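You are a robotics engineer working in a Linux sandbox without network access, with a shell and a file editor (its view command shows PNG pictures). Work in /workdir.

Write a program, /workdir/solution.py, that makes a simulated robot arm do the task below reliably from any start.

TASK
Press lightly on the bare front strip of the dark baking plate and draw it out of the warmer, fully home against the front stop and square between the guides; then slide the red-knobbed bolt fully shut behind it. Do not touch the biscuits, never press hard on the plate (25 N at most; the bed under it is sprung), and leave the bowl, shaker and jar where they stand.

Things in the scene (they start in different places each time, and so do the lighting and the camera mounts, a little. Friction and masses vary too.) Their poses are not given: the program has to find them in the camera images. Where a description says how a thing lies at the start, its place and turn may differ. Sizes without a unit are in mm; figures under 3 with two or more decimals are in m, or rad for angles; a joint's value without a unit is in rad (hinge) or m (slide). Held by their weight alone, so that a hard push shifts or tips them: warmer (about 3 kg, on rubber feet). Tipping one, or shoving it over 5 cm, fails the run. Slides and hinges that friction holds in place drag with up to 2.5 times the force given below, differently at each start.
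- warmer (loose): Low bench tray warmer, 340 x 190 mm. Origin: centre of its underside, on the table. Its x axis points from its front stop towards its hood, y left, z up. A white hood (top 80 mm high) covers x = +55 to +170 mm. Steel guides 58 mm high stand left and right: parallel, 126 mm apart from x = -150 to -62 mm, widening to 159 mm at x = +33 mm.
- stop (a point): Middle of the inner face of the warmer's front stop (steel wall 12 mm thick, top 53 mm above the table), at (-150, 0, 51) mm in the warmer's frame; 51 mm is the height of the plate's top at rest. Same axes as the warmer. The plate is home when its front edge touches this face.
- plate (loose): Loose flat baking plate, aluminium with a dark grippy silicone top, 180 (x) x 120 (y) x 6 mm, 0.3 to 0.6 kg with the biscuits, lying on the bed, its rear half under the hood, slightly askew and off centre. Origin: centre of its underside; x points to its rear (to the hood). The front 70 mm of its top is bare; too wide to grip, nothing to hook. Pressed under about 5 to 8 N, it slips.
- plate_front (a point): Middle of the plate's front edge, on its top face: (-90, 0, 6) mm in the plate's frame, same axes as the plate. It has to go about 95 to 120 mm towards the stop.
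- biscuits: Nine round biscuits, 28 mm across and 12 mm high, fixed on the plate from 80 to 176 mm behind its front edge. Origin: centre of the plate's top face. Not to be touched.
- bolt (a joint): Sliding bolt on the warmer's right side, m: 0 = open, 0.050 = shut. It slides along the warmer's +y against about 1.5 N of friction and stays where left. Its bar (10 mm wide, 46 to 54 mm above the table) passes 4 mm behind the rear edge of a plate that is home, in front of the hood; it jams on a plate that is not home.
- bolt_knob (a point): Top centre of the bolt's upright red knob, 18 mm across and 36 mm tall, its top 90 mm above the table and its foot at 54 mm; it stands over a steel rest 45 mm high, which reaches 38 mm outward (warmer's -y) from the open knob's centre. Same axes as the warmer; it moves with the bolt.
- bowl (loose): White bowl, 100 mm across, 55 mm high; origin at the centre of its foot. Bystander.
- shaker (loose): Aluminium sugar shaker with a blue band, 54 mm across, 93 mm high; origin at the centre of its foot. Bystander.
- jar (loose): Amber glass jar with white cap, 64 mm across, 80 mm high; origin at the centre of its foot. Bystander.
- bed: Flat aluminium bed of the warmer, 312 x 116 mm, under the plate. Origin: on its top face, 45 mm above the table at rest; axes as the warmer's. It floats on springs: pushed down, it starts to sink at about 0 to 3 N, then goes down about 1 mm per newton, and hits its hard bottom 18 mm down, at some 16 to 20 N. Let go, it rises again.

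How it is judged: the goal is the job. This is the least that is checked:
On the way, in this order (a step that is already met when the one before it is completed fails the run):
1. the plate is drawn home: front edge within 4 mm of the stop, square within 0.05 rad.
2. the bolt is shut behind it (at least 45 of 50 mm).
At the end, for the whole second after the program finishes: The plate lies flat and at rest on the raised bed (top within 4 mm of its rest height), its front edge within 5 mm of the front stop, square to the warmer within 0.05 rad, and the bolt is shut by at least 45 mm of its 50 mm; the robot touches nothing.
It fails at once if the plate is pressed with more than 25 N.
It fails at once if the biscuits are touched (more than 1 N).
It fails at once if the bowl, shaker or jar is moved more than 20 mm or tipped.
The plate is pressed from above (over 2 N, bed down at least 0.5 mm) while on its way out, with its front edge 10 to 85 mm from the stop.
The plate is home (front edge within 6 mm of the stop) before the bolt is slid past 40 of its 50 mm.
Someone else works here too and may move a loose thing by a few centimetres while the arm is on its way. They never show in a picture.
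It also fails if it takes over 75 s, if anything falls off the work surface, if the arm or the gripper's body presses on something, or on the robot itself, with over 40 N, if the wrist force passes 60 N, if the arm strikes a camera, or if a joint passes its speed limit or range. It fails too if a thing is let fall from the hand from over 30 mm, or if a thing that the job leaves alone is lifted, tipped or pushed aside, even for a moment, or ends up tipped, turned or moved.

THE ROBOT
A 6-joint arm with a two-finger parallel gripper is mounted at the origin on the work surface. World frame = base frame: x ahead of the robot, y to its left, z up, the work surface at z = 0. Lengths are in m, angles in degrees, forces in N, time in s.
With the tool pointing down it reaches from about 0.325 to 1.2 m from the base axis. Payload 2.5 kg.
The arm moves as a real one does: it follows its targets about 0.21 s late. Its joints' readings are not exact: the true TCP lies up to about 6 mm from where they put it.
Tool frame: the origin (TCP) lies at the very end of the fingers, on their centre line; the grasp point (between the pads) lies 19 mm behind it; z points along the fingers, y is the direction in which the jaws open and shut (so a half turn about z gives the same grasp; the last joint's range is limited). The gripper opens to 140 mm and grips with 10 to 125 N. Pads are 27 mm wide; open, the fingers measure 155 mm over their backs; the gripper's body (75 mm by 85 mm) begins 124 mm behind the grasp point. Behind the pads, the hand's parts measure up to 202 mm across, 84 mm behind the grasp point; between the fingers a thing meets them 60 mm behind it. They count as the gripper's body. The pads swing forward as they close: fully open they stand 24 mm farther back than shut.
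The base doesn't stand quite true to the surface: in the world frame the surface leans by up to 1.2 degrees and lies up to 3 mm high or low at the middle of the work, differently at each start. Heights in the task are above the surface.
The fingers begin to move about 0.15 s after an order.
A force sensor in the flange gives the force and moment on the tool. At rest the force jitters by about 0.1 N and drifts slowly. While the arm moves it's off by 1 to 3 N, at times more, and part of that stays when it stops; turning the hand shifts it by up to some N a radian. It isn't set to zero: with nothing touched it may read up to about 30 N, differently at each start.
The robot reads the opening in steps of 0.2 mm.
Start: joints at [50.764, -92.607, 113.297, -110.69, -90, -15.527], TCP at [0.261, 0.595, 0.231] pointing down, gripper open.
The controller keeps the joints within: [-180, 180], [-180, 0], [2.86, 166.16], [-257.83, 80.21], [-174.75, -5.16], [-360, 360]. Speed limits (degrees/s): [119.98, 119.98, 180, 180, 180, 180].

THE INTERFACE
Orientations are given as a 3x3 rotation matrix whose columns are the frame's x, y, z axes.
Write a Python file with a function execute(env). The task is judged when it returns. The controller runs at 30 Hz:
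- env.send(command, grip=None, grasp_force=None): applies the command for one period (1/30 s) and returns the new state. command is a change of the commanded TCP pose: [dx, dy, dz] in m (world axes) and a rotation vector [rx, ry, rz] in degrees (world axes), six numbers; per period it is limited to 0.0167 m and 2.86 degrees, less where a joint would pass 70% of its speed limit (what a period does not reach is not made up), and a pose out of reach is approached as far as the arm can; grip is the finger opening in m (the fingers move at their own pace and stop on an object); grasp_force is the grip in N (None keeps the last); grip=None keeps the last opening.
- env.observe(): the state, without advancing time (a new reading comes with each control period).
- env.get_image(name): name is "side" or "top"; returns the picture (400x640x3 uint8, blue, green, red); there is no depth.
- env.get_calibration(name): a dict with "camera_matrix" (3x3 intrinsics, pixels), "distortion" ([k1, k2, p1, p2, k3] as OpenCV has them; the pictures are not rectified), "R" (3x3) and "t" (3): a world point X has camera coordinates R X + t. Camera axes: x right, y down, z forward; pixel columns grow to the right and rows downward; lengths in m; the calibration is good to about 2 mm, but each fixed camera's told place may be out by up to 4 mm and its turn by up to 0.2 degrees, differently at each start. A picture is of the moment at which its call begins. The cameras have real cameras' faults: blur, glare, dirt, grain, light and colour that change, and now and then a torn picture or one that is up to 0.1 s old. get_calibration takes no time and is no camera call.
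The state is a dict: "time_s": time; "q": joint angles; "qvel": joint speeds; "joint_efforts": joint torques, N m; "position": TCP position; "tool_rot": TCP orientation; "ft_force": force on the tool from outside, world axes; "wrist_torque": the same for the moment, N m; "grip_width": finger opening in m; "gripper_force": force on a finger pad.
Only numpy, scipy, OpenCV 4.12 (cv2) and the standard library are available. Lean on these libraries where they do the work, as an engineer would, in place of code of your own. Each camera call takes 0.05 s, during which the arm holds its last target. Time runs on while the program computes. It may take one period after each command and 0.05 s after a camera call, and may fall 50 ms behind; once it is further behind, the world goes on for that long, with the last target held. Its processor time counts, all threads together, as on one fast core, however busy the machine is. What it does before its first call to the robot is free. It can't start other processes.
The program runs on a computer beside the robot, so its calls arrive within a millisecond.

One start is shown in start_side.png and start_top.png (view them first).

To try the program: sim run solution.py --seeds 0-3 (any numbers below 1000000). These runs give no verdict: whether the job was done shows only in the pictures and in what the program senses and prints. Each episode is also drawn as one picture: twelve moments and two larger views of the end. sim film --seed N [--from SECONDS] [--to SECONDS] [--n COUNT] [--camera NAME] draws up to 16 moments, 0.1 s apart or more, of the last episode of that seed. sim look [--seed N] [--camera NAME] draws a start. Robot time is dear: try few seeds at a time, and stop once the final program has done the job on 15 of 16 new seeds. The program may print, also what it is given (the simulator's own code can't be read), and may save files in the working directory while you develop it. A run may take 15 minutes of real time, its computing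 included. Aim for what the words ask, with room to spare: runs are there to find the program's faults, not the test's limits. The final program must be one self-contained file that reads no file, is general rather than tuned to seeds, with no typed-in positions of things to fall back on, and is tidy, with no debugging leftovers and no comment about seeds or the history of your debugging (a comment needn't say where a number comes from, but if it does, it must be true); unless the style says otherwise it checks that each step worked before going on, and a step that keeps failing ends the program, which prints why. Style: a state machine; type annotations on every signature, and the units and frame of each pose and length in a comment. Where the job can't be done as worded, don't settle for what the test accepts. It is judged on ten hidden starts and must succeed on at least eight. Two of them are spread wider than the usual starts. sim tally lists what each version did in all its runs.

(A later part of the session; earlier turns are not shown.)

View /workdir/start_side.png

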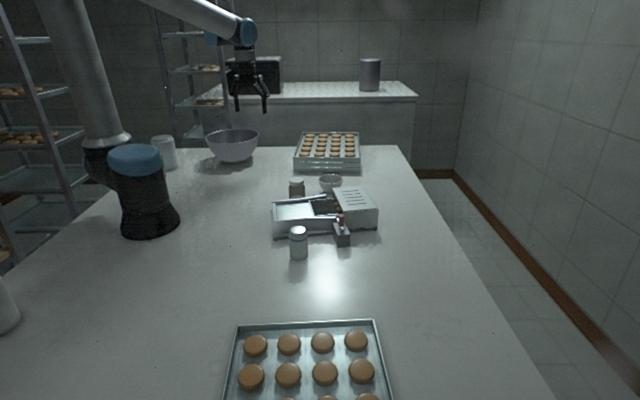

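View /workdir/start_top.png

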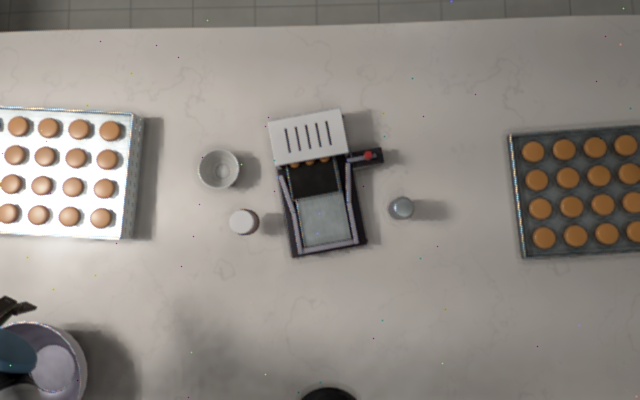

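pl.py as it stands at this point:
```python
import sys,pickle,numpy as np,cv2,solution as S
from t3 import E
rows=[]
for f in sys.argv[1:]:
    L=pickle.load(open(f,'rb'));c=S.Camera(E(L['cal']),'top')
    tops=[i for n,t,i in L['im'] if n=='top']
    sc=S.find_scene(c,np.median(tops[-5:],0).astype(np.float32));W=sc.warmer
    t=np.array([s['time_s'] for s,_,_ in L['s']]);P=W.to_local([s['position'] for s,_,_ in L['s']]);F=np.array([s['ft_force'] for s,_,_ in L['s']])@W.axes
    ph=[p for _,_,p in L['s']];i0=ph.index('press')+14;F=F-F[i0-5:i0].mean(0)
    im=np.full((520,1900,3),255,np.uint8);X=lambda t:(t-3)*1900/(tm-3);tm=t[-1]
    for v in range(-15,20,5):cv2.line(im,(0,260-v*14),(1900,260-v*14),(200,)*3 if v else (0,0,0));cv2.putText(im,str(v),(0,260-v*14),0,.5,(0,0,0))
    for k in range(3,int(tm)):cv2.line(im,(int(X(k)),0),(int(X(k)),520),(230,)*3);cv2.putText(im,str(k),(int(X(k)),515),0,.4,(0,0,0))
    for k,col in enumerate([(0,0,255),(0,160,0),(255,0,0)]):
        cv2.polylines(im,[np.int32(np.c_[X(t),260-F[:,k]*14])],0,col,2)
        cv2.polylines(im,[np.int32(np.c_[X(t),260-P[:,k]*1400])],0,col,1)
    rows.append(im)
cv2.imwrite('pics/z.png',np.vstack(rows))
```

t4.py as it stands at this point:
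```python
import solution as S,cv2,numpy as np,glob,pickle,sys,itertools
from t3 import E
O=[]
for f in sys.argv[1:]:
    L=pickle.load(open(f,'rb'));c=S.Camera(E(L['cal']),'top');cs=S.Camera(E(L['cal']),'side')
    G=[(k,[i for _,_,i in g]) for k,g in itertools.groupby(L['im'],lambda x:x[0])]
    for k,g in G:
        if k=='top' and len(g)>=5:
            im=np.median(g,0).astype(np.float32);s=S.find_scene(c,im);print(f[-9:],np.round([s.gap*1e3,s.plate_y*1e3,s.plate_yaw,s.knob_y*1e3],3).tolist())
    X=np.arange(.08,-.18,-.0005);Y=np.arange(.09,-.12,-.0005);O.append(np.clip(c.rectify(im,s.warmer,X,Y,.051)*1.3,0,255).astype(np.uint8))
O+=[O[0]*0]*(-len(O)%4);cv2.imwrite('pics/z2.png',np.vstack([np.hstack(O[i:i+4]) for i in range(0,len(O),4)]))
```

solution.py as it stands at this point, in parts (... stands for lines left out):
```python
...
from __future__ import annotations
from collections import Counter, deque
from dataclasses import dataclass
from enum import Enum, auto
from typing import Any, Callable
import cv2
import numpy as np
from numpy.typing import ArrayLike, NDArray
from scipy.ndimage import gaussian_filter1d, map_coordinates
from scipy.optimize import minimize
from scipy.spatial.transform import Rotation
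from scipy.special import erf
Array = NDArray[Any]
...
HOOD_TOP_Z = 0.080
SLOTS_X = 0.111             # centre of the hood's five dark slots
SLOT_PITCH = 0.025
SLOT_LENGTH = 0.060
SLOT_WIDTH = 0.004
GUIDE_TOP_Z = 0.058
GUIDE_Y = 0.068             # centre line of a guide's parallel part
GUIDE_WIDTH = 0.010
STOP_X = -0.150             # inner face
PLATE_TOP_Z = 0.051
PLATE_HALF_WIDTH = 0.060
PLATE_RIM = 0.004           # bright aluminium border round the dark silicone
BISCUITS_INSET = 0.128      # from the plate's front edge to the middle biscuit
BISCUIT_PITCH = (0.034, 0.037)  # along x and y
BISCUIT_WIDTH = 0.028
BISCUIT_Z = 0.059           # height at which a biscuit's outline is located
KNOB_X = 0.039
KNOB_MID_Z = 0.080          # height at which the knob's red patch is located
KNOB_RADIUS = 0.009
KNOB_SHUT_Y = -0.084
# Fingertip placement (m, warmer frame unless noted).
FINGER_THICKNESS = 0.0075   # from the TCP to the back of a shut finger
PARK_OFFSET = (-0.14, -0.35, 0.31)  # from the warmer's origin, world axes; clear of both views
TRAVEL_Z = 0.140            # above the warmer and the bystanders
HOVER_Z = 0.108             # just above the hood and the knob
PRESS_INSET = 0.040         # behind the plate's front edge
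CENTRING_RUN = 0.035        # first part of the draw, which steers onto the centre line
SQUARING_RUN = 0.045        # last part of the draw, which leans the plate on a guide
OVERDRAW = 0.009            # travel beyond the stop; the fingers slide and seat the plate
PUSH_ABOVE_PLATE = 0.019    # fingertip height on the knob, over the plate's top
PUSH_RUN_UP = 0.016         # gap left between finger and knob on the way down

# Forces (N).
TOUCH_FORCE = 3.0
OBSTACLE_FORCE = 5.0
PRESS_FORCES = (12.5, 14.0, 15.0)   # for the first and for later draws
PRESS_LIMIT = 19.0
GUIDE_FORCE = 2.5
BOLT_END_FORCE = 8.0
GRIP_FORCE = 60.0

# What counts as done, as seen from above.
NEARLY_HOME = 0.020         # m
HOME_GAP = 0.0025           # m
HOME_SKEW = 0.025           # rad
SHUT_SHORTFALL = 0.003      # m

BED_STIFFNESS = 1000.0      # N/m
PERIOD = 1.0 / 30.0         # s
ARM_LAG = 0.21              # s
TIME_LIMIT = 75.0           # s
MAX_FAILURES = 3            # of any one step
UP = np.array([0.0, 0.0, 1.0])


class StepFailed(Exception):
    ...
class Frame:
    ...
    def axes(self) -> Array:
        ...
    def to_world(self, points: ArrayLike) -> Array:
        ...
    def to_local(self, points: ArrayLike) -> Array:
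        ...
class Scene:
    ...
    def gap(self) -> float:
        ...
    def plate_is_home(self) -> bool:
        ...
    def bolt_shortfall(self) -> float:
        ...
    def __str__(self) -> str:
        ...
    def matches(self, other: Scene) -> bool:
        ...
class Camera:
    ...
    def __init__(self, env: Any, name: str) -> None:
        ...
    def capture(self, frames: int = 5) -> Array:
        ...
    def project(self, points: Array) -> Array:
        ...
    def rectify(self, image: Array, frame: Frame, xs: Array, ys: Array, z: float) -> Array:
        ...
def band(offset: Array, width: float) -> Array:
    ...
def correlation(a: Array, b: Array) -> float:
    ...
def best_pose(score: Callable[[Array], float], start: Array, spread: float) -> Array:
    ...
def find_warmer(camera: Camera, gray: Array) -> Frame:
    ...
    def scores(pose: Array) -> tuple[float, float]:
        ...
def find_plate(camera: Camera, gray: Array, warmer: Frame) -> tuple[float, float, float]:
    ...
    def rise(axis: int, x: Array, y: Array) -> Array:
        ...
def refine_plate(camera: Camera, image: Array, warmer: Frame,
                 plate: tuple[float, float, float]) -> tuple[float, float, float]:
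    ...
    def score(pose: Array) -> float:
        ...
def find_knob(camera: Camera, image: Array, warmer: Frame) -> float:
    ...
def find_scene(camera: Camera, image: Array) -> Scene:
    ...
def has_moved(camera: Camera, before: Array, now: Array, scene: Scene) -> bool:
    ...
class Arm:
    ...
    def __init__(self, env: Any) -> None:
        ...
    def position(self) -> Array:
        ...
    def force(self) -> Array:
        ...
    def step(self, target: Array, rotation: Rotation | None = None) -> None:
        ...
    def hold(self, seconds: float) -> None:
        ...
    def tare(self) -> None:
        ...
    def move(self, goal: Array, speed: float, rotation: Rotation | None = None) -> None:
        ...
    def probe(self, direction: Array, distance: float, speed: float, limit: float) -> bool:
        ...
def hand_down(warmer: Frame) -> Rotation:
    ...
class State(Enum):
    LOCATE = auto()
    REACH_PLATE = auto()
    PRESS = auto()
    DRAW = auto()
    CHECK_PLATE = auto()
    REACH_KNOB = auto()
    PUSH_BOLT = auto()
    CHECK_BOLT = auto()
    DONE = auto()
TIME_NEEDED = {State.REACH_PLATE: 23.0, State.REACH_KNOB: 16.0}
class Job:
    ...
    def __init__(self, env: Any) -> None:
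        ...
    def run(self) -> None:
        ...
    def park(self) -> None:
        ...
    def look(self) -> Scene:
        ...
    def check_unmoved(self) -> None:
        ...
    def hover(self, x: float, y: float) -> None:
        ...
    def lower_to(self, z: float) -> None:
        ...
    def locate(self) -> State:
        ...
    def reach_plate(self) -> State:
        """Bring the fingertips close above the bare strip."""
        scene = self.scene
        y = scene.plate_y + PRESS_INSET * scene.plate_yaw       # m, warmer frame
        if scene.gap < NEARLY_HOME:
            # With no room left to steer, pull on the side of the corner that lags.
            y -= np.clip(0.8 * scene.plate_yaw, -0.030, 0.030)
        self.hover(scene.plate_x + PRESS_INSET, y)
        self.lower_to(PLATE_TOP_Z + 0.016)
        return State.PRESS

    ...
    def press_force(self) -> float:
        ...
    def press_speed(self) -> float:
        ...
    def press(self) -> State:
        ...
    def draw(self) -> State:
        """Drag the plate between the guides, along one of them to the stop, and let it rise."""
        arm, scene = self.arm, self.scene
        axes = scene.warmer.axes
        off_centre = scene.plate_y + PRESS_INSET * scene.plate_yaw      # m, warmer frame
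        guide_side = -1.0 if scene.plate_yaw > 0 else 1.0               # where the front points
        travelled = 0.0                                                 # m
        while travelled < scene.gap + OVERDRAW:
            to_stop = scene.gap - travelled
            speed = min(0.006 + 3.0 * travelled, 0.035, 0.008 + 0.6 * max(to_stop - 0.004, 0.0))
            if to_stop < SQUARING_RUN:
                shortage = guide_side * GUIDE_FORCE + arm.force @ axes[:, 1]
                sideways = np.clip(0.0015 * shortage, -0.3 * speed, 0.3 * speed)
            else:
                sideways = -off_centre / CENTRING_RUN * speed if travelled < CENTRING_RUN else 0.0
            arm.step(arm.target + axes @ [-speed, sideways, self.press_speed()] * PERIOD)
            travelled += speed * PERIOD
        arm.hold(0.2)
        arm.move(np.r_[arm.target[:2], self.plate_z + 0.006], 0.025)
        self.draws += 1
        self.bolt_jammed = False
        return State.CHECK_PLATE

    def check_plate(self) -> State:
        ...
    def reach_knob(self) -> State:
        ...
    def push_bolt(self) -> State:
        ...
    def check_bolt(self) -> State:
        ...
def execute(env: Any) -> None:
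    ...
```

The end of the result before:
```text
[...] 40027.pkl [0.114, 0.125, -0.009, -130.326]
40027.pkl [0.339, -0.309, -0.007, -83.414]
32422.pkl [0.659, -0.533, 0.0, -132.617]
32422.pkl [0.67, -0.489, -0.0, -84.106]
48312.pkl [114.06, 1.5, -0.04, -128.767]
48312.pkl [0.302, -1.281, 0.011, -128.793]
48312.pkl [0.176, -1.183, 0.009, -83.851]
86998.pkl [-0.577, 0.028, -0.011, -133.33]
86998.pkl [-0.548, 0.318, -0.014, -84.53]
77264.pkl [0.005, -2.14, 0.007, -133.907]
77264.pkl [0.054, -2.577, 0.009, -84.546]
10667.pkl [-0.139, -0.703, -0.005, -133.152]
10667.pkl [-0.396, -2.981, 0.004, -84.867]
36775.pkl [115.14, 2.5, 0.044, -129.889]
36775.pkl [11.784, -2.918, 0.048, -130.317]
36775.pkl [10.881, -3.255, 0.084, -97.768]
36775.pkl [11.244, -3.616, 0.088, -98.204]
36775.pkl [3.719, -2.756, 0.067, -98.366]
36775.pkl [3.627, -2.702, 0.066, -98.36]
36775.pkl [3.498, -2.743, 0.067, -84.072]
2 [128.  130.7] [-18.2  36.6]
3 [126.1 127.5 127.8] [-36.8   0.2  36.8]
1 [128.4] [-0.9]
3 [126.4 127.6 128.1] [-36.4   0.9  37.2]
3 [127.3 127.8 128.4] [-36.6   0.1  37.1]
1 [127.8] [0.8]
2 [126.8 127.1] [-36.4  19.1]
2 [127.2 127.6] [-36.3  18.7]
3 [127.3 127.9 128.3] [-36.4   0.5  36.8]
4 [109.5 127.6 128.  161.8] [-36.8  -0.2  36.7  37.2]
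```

```bash
cd /workdir; sed -i 's/^HOME_GAP = 0.0025 /HOME_GAP = 0.003  /' solution.py; cat solution.py rec.txt > dev.py; cat solution.py - rec.txt > devB.py <<'E'

_d=Job.draw
def d(self):
    global SQUARING_RUN,OVERDRAW
    SQUARING_RUN,OVERDRAW=(-1,-0.002) if self.draws==0 else (0.045,0.009)
    return _d(self)
Job.draw=d
E
sim run devB.py --seeds 9; sim run dev.py --seeds 9;  sim run dev.py --seeds 27-28; python3 pl.py data/r_*;python3 t4.py data/r_*
```

View /workdir/pics/z.png

View /workdir/pics/z2.png

```text
seed 9: ran (48.46 s, 0.76 s of it while the program computed)
  peaks (forces smoothed over 0.04 s; joint_speed as a share of its limit): {'wrist_N': 19.21, 'joint_speed': 0.38}
  printed:
    Warmer at (0.608, 0.068) m, turned 0.17 rad; plate 115.1 mm from the stop and 0.044 rad askew, bolt 45.9 mm from shut.
    CHECK_PLATE failed: the plate is not home (plate 3.0 mm from the stop and 0.048 rad askew, bolt 45.8 mm from shut).
    Warmer at (0.609, 0.068) m, turned 0.17 rad; plate 2.9 mm from the stop and 0.045 rad askew, bolt 45.8 mm from shut.
    Done: plate 0.2 mm from the stop and 0.002 rad askew, bolt -0.5 mm from shut.
    /workdir/data/r_17457322780.pkl
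seed 9 drawn, picture: /workdir/pics/film_15_9.png
1 run
seed 9: ran (49.8 s, 0.9 s of it while the program computed)
  peaks (forces smoothed over 0.04 s; joint_speed as a share of its limit): {'wrist_N': 19.86, 'joint_speed': 0.38}
  printed:
    Warmer at (0.608, 0.068) m, turned 0.17 rad; plate 115.1 mm from the stop and 0.044 rad askew, bolt 45.9 mm from shut.
    CHECK_PLATE failed: the plate is not home (plate 2.6 mm from the stop and 0.041 rad askew, bolt 45.9 mm from shut).
    Warmer at (0.608, 0.068) m, turned 0.17 rad; plate 2.5 mm from the stop and 0.044 rad askew, bolt 46.0 mm from shut.
    Done: plate 0.4 mm from the stop and 0.004 rad askew, bolt 0.4 mm from shut.
    /workdir/data/r_17602218358.pkl
seed 9 drawn, picture: /workdir/pics/film_16_9.png
1 run
seed 27: ran (35.69 s, 0.46 s of it while the program computed)
  peaks (forces smoothed over 0.04 s; joint_speed as a share of its limit): {'wrist_N': 17.15, 'joint_speed': 0.43}
  printed:
    Warmer at (0.570, -0.071) m, turned -0.11 rad; plate 117.8 mm from the stop and -0.036 rad askew, bolt 45.6 mm from shut.
    Done: plate -0.5 mm from the stop and -0.006 rad askew, bolt 0.5 mm from shut.
    /workdir/data/r_17710239560.pkl
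seed 28: ran (48.6 s, 0.7 s of it while the program computed)
  peaks (forces smoothed over 0.04 s; joint_speed as a share of its limit): {'wrist_N': 17.96, 'joint_speed': 0.39}
  printed:
    Warmer at (0.630, 0.010) m, turned -0.28 rad; plate 106.3 mm from the stop and 0.052 rad askew, bolt 49.0 mm from shut.
    CHECK_PLATE failed: the plate is not home (plate 1.6 mm from the stop and 0.035 rad askew, bolt 49.1 mm from shut).
    Warmer at (0.631, 0.010) m, turned -0.28 rad; plate 1.5 mm from the stop and 0.034 rad askew, bolt 49.0 mm from shut.
    Done: plate -0.7 mm from the stop and -0.003 rad askew, bolt 0.4 mm from shut.
    /workdir/data/r_17760556342.pkl
seed 27 drawn, picture: /workdir/pics/film_18_27.png
seed 28 drawn, picture: /workdir/pics/film_18_28.png
2 run
22780.pkl [115.14, 2.5, 0.044, -129.889]
22780.pkl [2.984, -3.06, 0.048, -129.818]
22780.pkl [2.88, -2.684, 0.045, -129.772]
22780.pkl [0.253, -2.154, 0.006, -130.227]
22780.pkl [0.184, -1.638, 0.002, -83.502]
18358.pkl [115.14, 2.5, 0.044, -129.889]
18358.pkl [2.641, -3.214, 0.041, -129.919]
18358.pkl [2.479, -3.648, 0.044, -129.954]
18358.pkl [0.548, -2.374, 0.005, -130.206]
18358.pkl [0.435, -1.969, 0.004, -84.409]
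39560.pkl [117.788, 8.0, -0.036, -129.58]
39560.pkl [-0.279, 3.749, -0.003, -128.854]
39560.pkl [-0.474, 4.058, -0.006, -84.465]
56342.pkl [106.338, -6.5, 0.052, -133.027]
56342.pkl [1.574, -1.706, 0.035, -133.067]
56342.pkl [1.54, -1.585, 0.034, -133.037]
56342.pkl [-0.806, -1.282, -0.003, -133.125]
56342.pkl [-0.73, -1.316, -0.003, -84.388]
```

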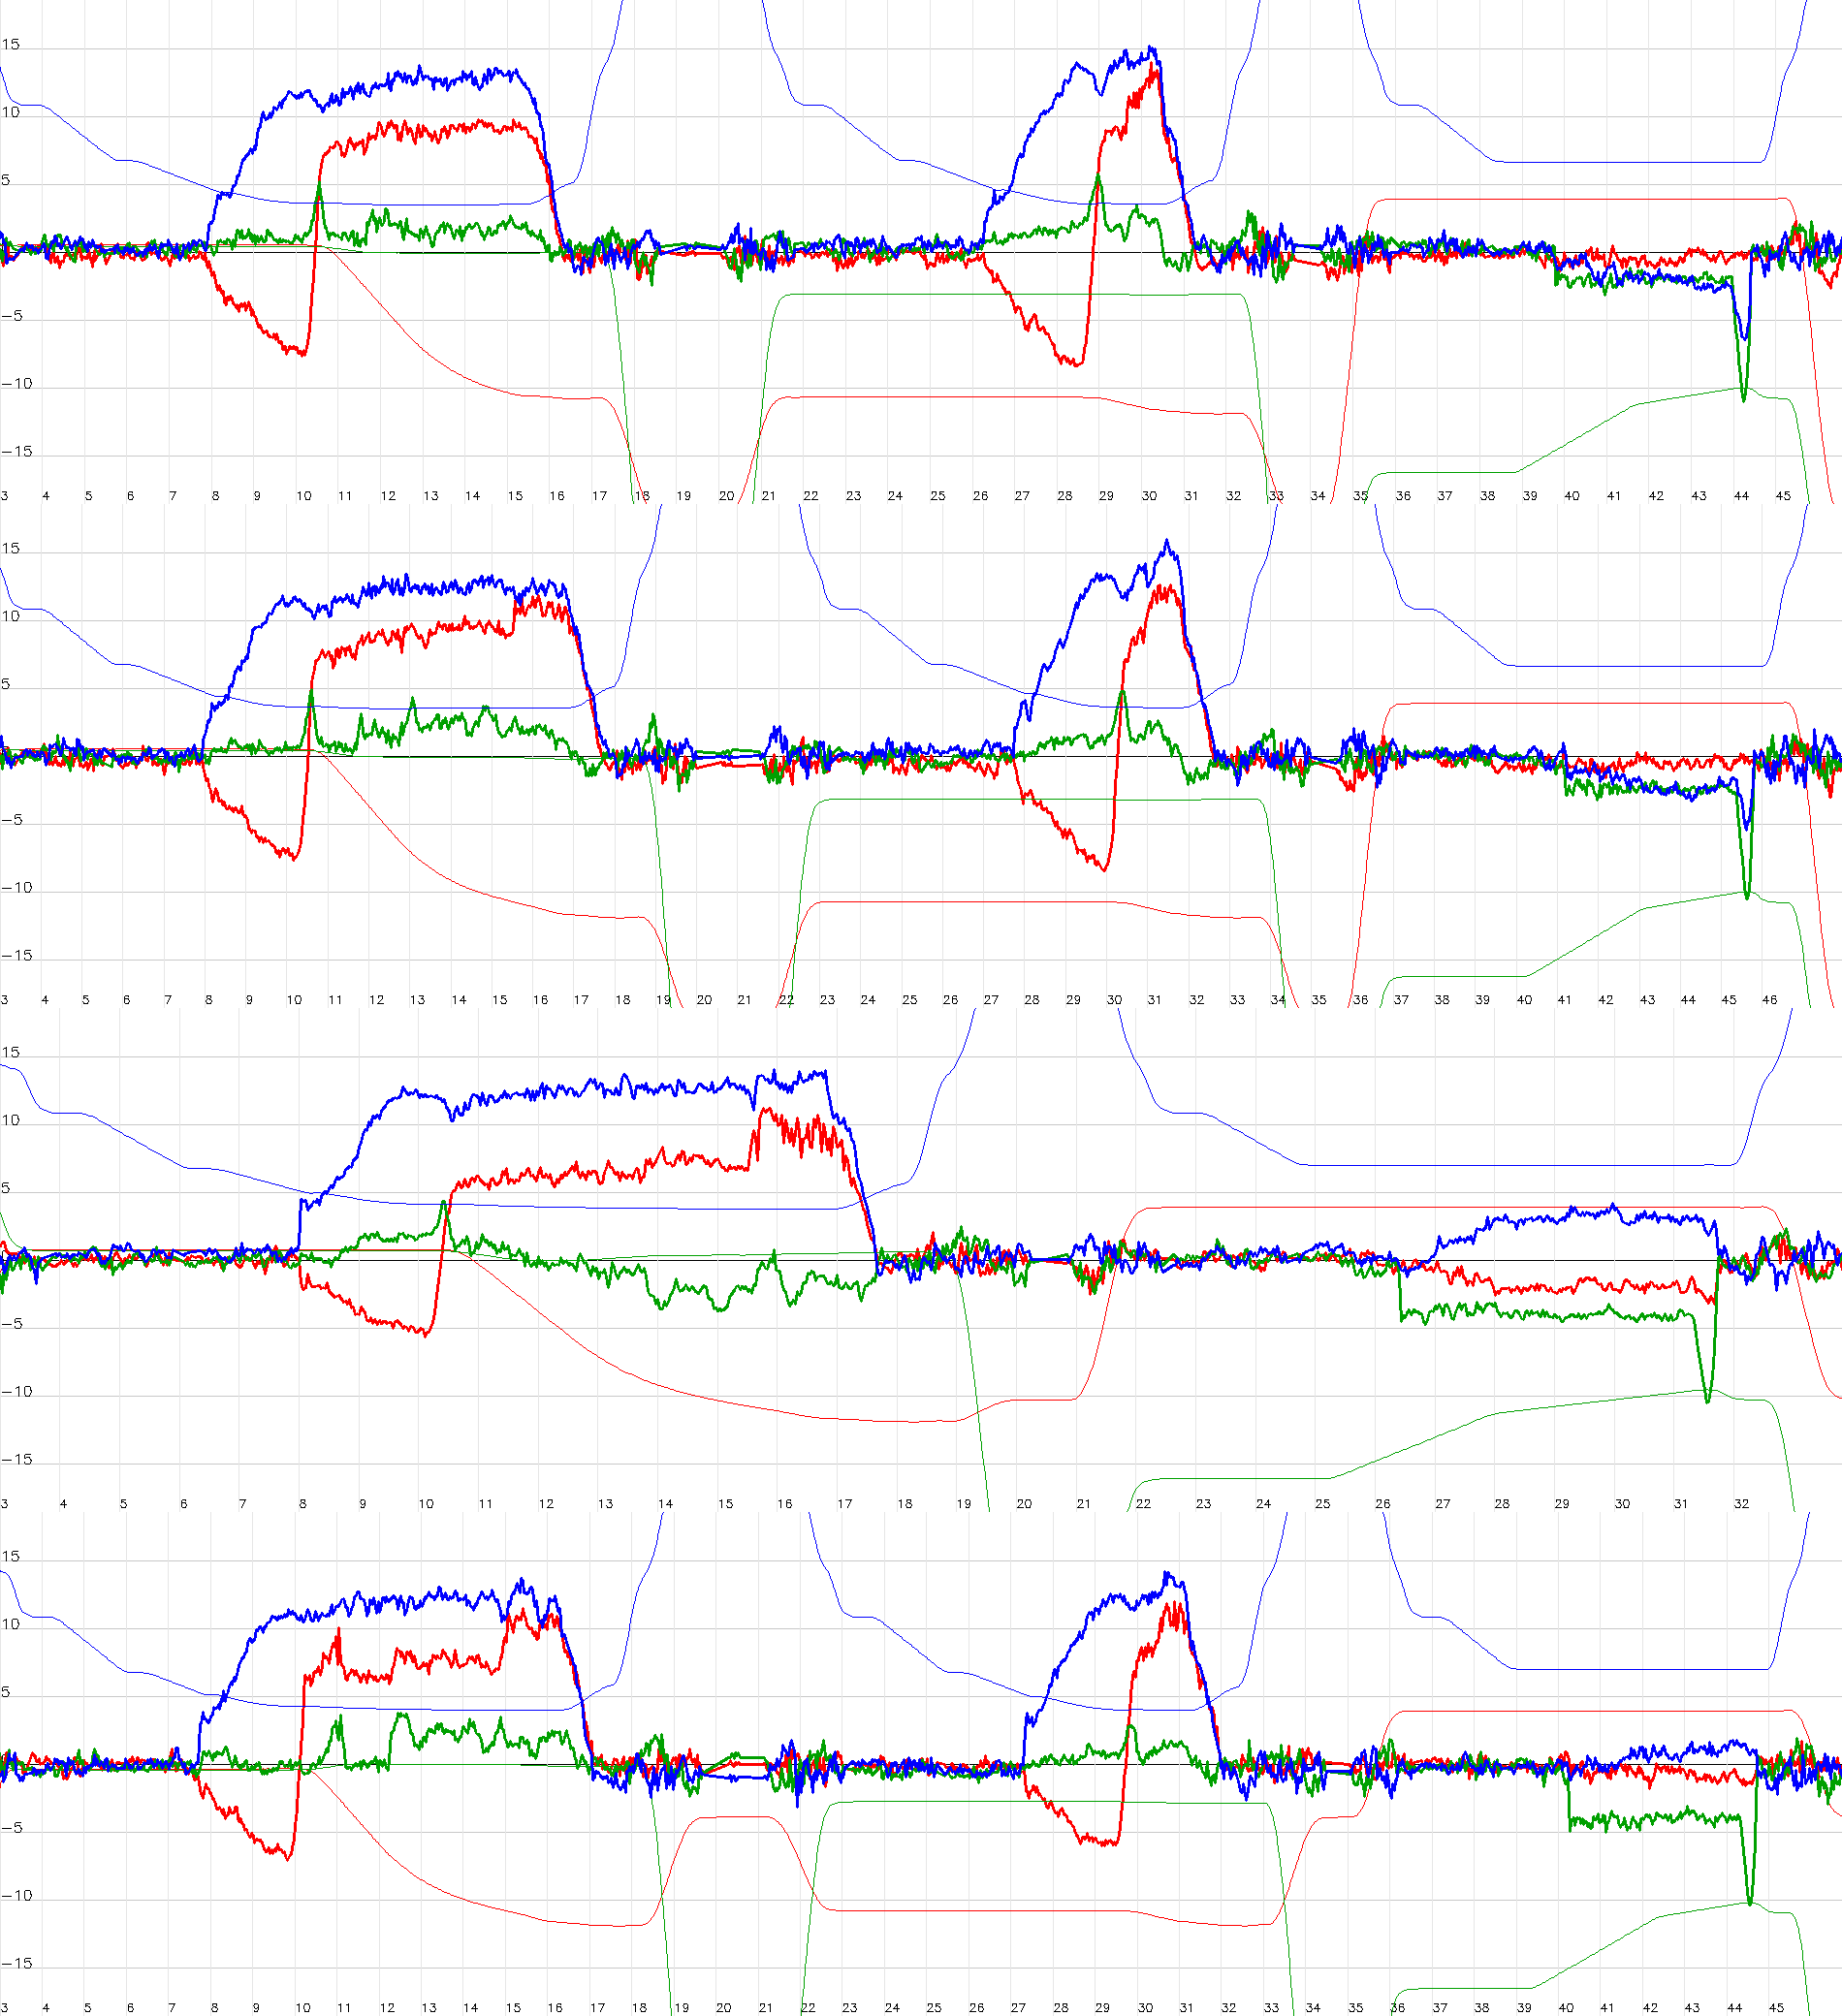

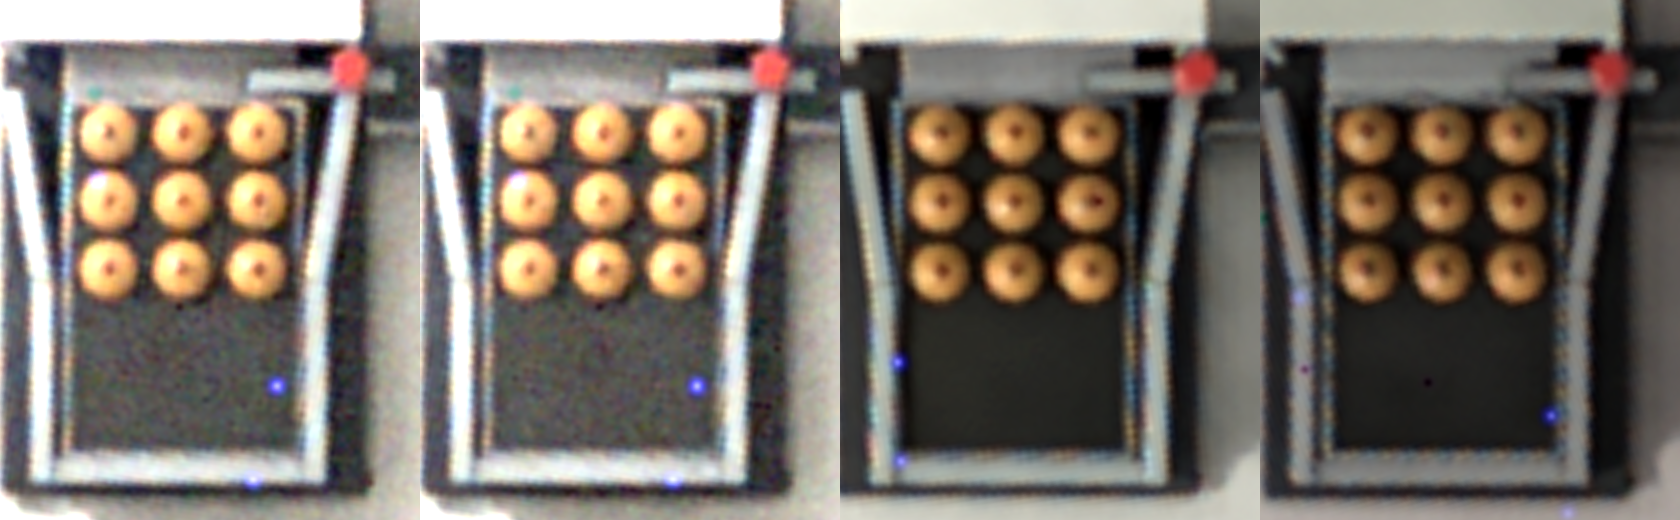

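```bash
cd /workdir; python3 - <<'E'
s=open('solution.py').read()
s=s.replace("SQUARING_RUN = 0.045        # last part of the draw, which leans the plate on a guide\n","").replace("GUIDE_FORCE = 2.5\n","")
s=s.replace("(12.5, 14.0, 15.0) ","(12.5, 13.5, 14.5) ")
s=s.replace("        y = scene.plate_y + PRESS_INSET * scene.plate_yaw       # m, warmer frame\n","        y = scene.plate_y       # m, warmer frame\n")
a=s.index('        """Drag the plate between');b=s.index("            arm.step(arm.target + axes @ [-speed")
s=s[:a]+'''        """Drag the plate between the guides and against the stop, then let it rise."""
        arm, scene = self.arm, self.scene
        axes = scene.warmer.axes
        travelled = 0.0         # m
        while travelled < scene.gap + OVERDRAW:
            to_stop = scene.gap - travelled
            speed = min(0.006 + 3.0 * travelled, 0.035, 0.008 + 1.2 * max(to_stop - 0.005, 0.0))
            if travelled < CENTRING_RUN < scene.gap:
                sideways = -scene.plate_y / CENTRING_RUN * speed
            else:
                # Yielding keeps the plate off the guides and lets it pivot at the stop.
                force = arm.force @ axes[:, 1]
                sideways = SIDEWAYS_YIELD * (force - np.clip(force, -0.5, 0.5))
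'''+s[b:]
s=s.replace("BED_STIFFNESS = 1000.0      # N/m\n","BED_STIFFNESS = 1000.0      # N/m\nSIDEWAYS_YIELD = 0.0008     # m/s per N\n")
open('solution.py','w').write(s)
E
mv data/r_* old/; cat solution.py rec.txt > dev.py; sim run dev.py --seeds 9;  sim run dev.py --seeds 28; sim run dev.py --seeds 24; python3 pl.py data/r_*;python3 t4.py data/r_*
```

View /workdir/pics/z.png

```text
seed 9: ran (49.28 s, 0.84 s of it while the program computed)
  peaks (forces smoothed over 0.04 s; joint_speed as a share of its limit): {'wrist_N': 19.31, 'joint_speed': 0.39}
  printed:
    Warmer at (0.608, 0.068) m, turned 0.17 rad; plate 115.1 mm from the stop and 0.044 rad askew, bolt 45.9 mm from shut.
    CHECK_PLATE failed: the plate is not home (plate 2.1 mm from the stop and 0.041 rad askew, bolt 46.0 mm from shut).
    Warmer at (0.609, 0.068) m, turned 0.17 rad; plate 2.3 mm from the stop and 0.032 rad askew, bolt 46.0 mm from shut.
    Done: plate 0.6 mm from the stop and 0.006 rad askew, bolt 0.4 mm from shut.
    /workdir/data/r_17980985453.pkl
seed 9 drawn, picture: /workdir/pics/film_19_9.png
1 run
seed 28: ran (33.36 s, 0.39 s of it while the program computed)
  peaks (forces smoothed over 0.04 s; joint_speed as a share of its limit): {'wrist_N': 17.05, 'joint_speed': 0.39}
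  printed:
    Warmer at (0.630, 0.010) m, turned -0.28 rad; plate 106.3 mm from the stop and 0.052 rad askew, bolt 49.0 mm from shut.
    Done: plate -0.6 mm from the stop and 0.004 rad askew, bolt 0.3 mm from shut.
    /workdir/data/r_18078470434.pkl
seed 28 drawn, picture: /workdir/pics/film_20_28.png
1 run
seed 24: ran (34.14 s, 0.41 s of it while the program computed)
  peaks (forces smoothed over 0.04 s; joint_speed as a share of its limit): {'wrist_N': 16.52, 'joint_speed': 0.42}
  printed:
    Warmer at (0.604, -0.067) m, turned 0.00 rad; plate 113.6 mm from the stop and -0.056 rad askew, bolt 47.0 mm from shut.
    Done: plate -0.0 mm from the stop and -0.001 rad askew, bolt 0.6 mm from shut.
    /workdir/data/r_18177076650.pkl
seed 24 drawn, picture: /workdir/pics/film_21_24.png
1 run
85453.pkl [115.14, 2.5, 0.044, -129.889]
85453.pkl [2.087, -1.792, 0.041, -129.952]
85453.pkl [2.304, -0.217, 0.032, -130.009]
85453.pkl [0.538, 0.467, 0.0, -130.204]
85453.pkl [0.579, 0.021, 0.006, -84.404]
70434.pkl [106.338, -6.5, 0.052, -133.027]
70434.pkl [-0.823, 1.833, 0.002, -132.973]
70434.pkl [-0.638, 1.394, 0.004, -84.303]
76650.pkl [113.614, 6.5, -0.056, -130.985]
76650.pkl [0.087, -1.217, 0.0, -130.703]
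76650.pkl [-0.02, -0.967, -0.001, -84.555]
```

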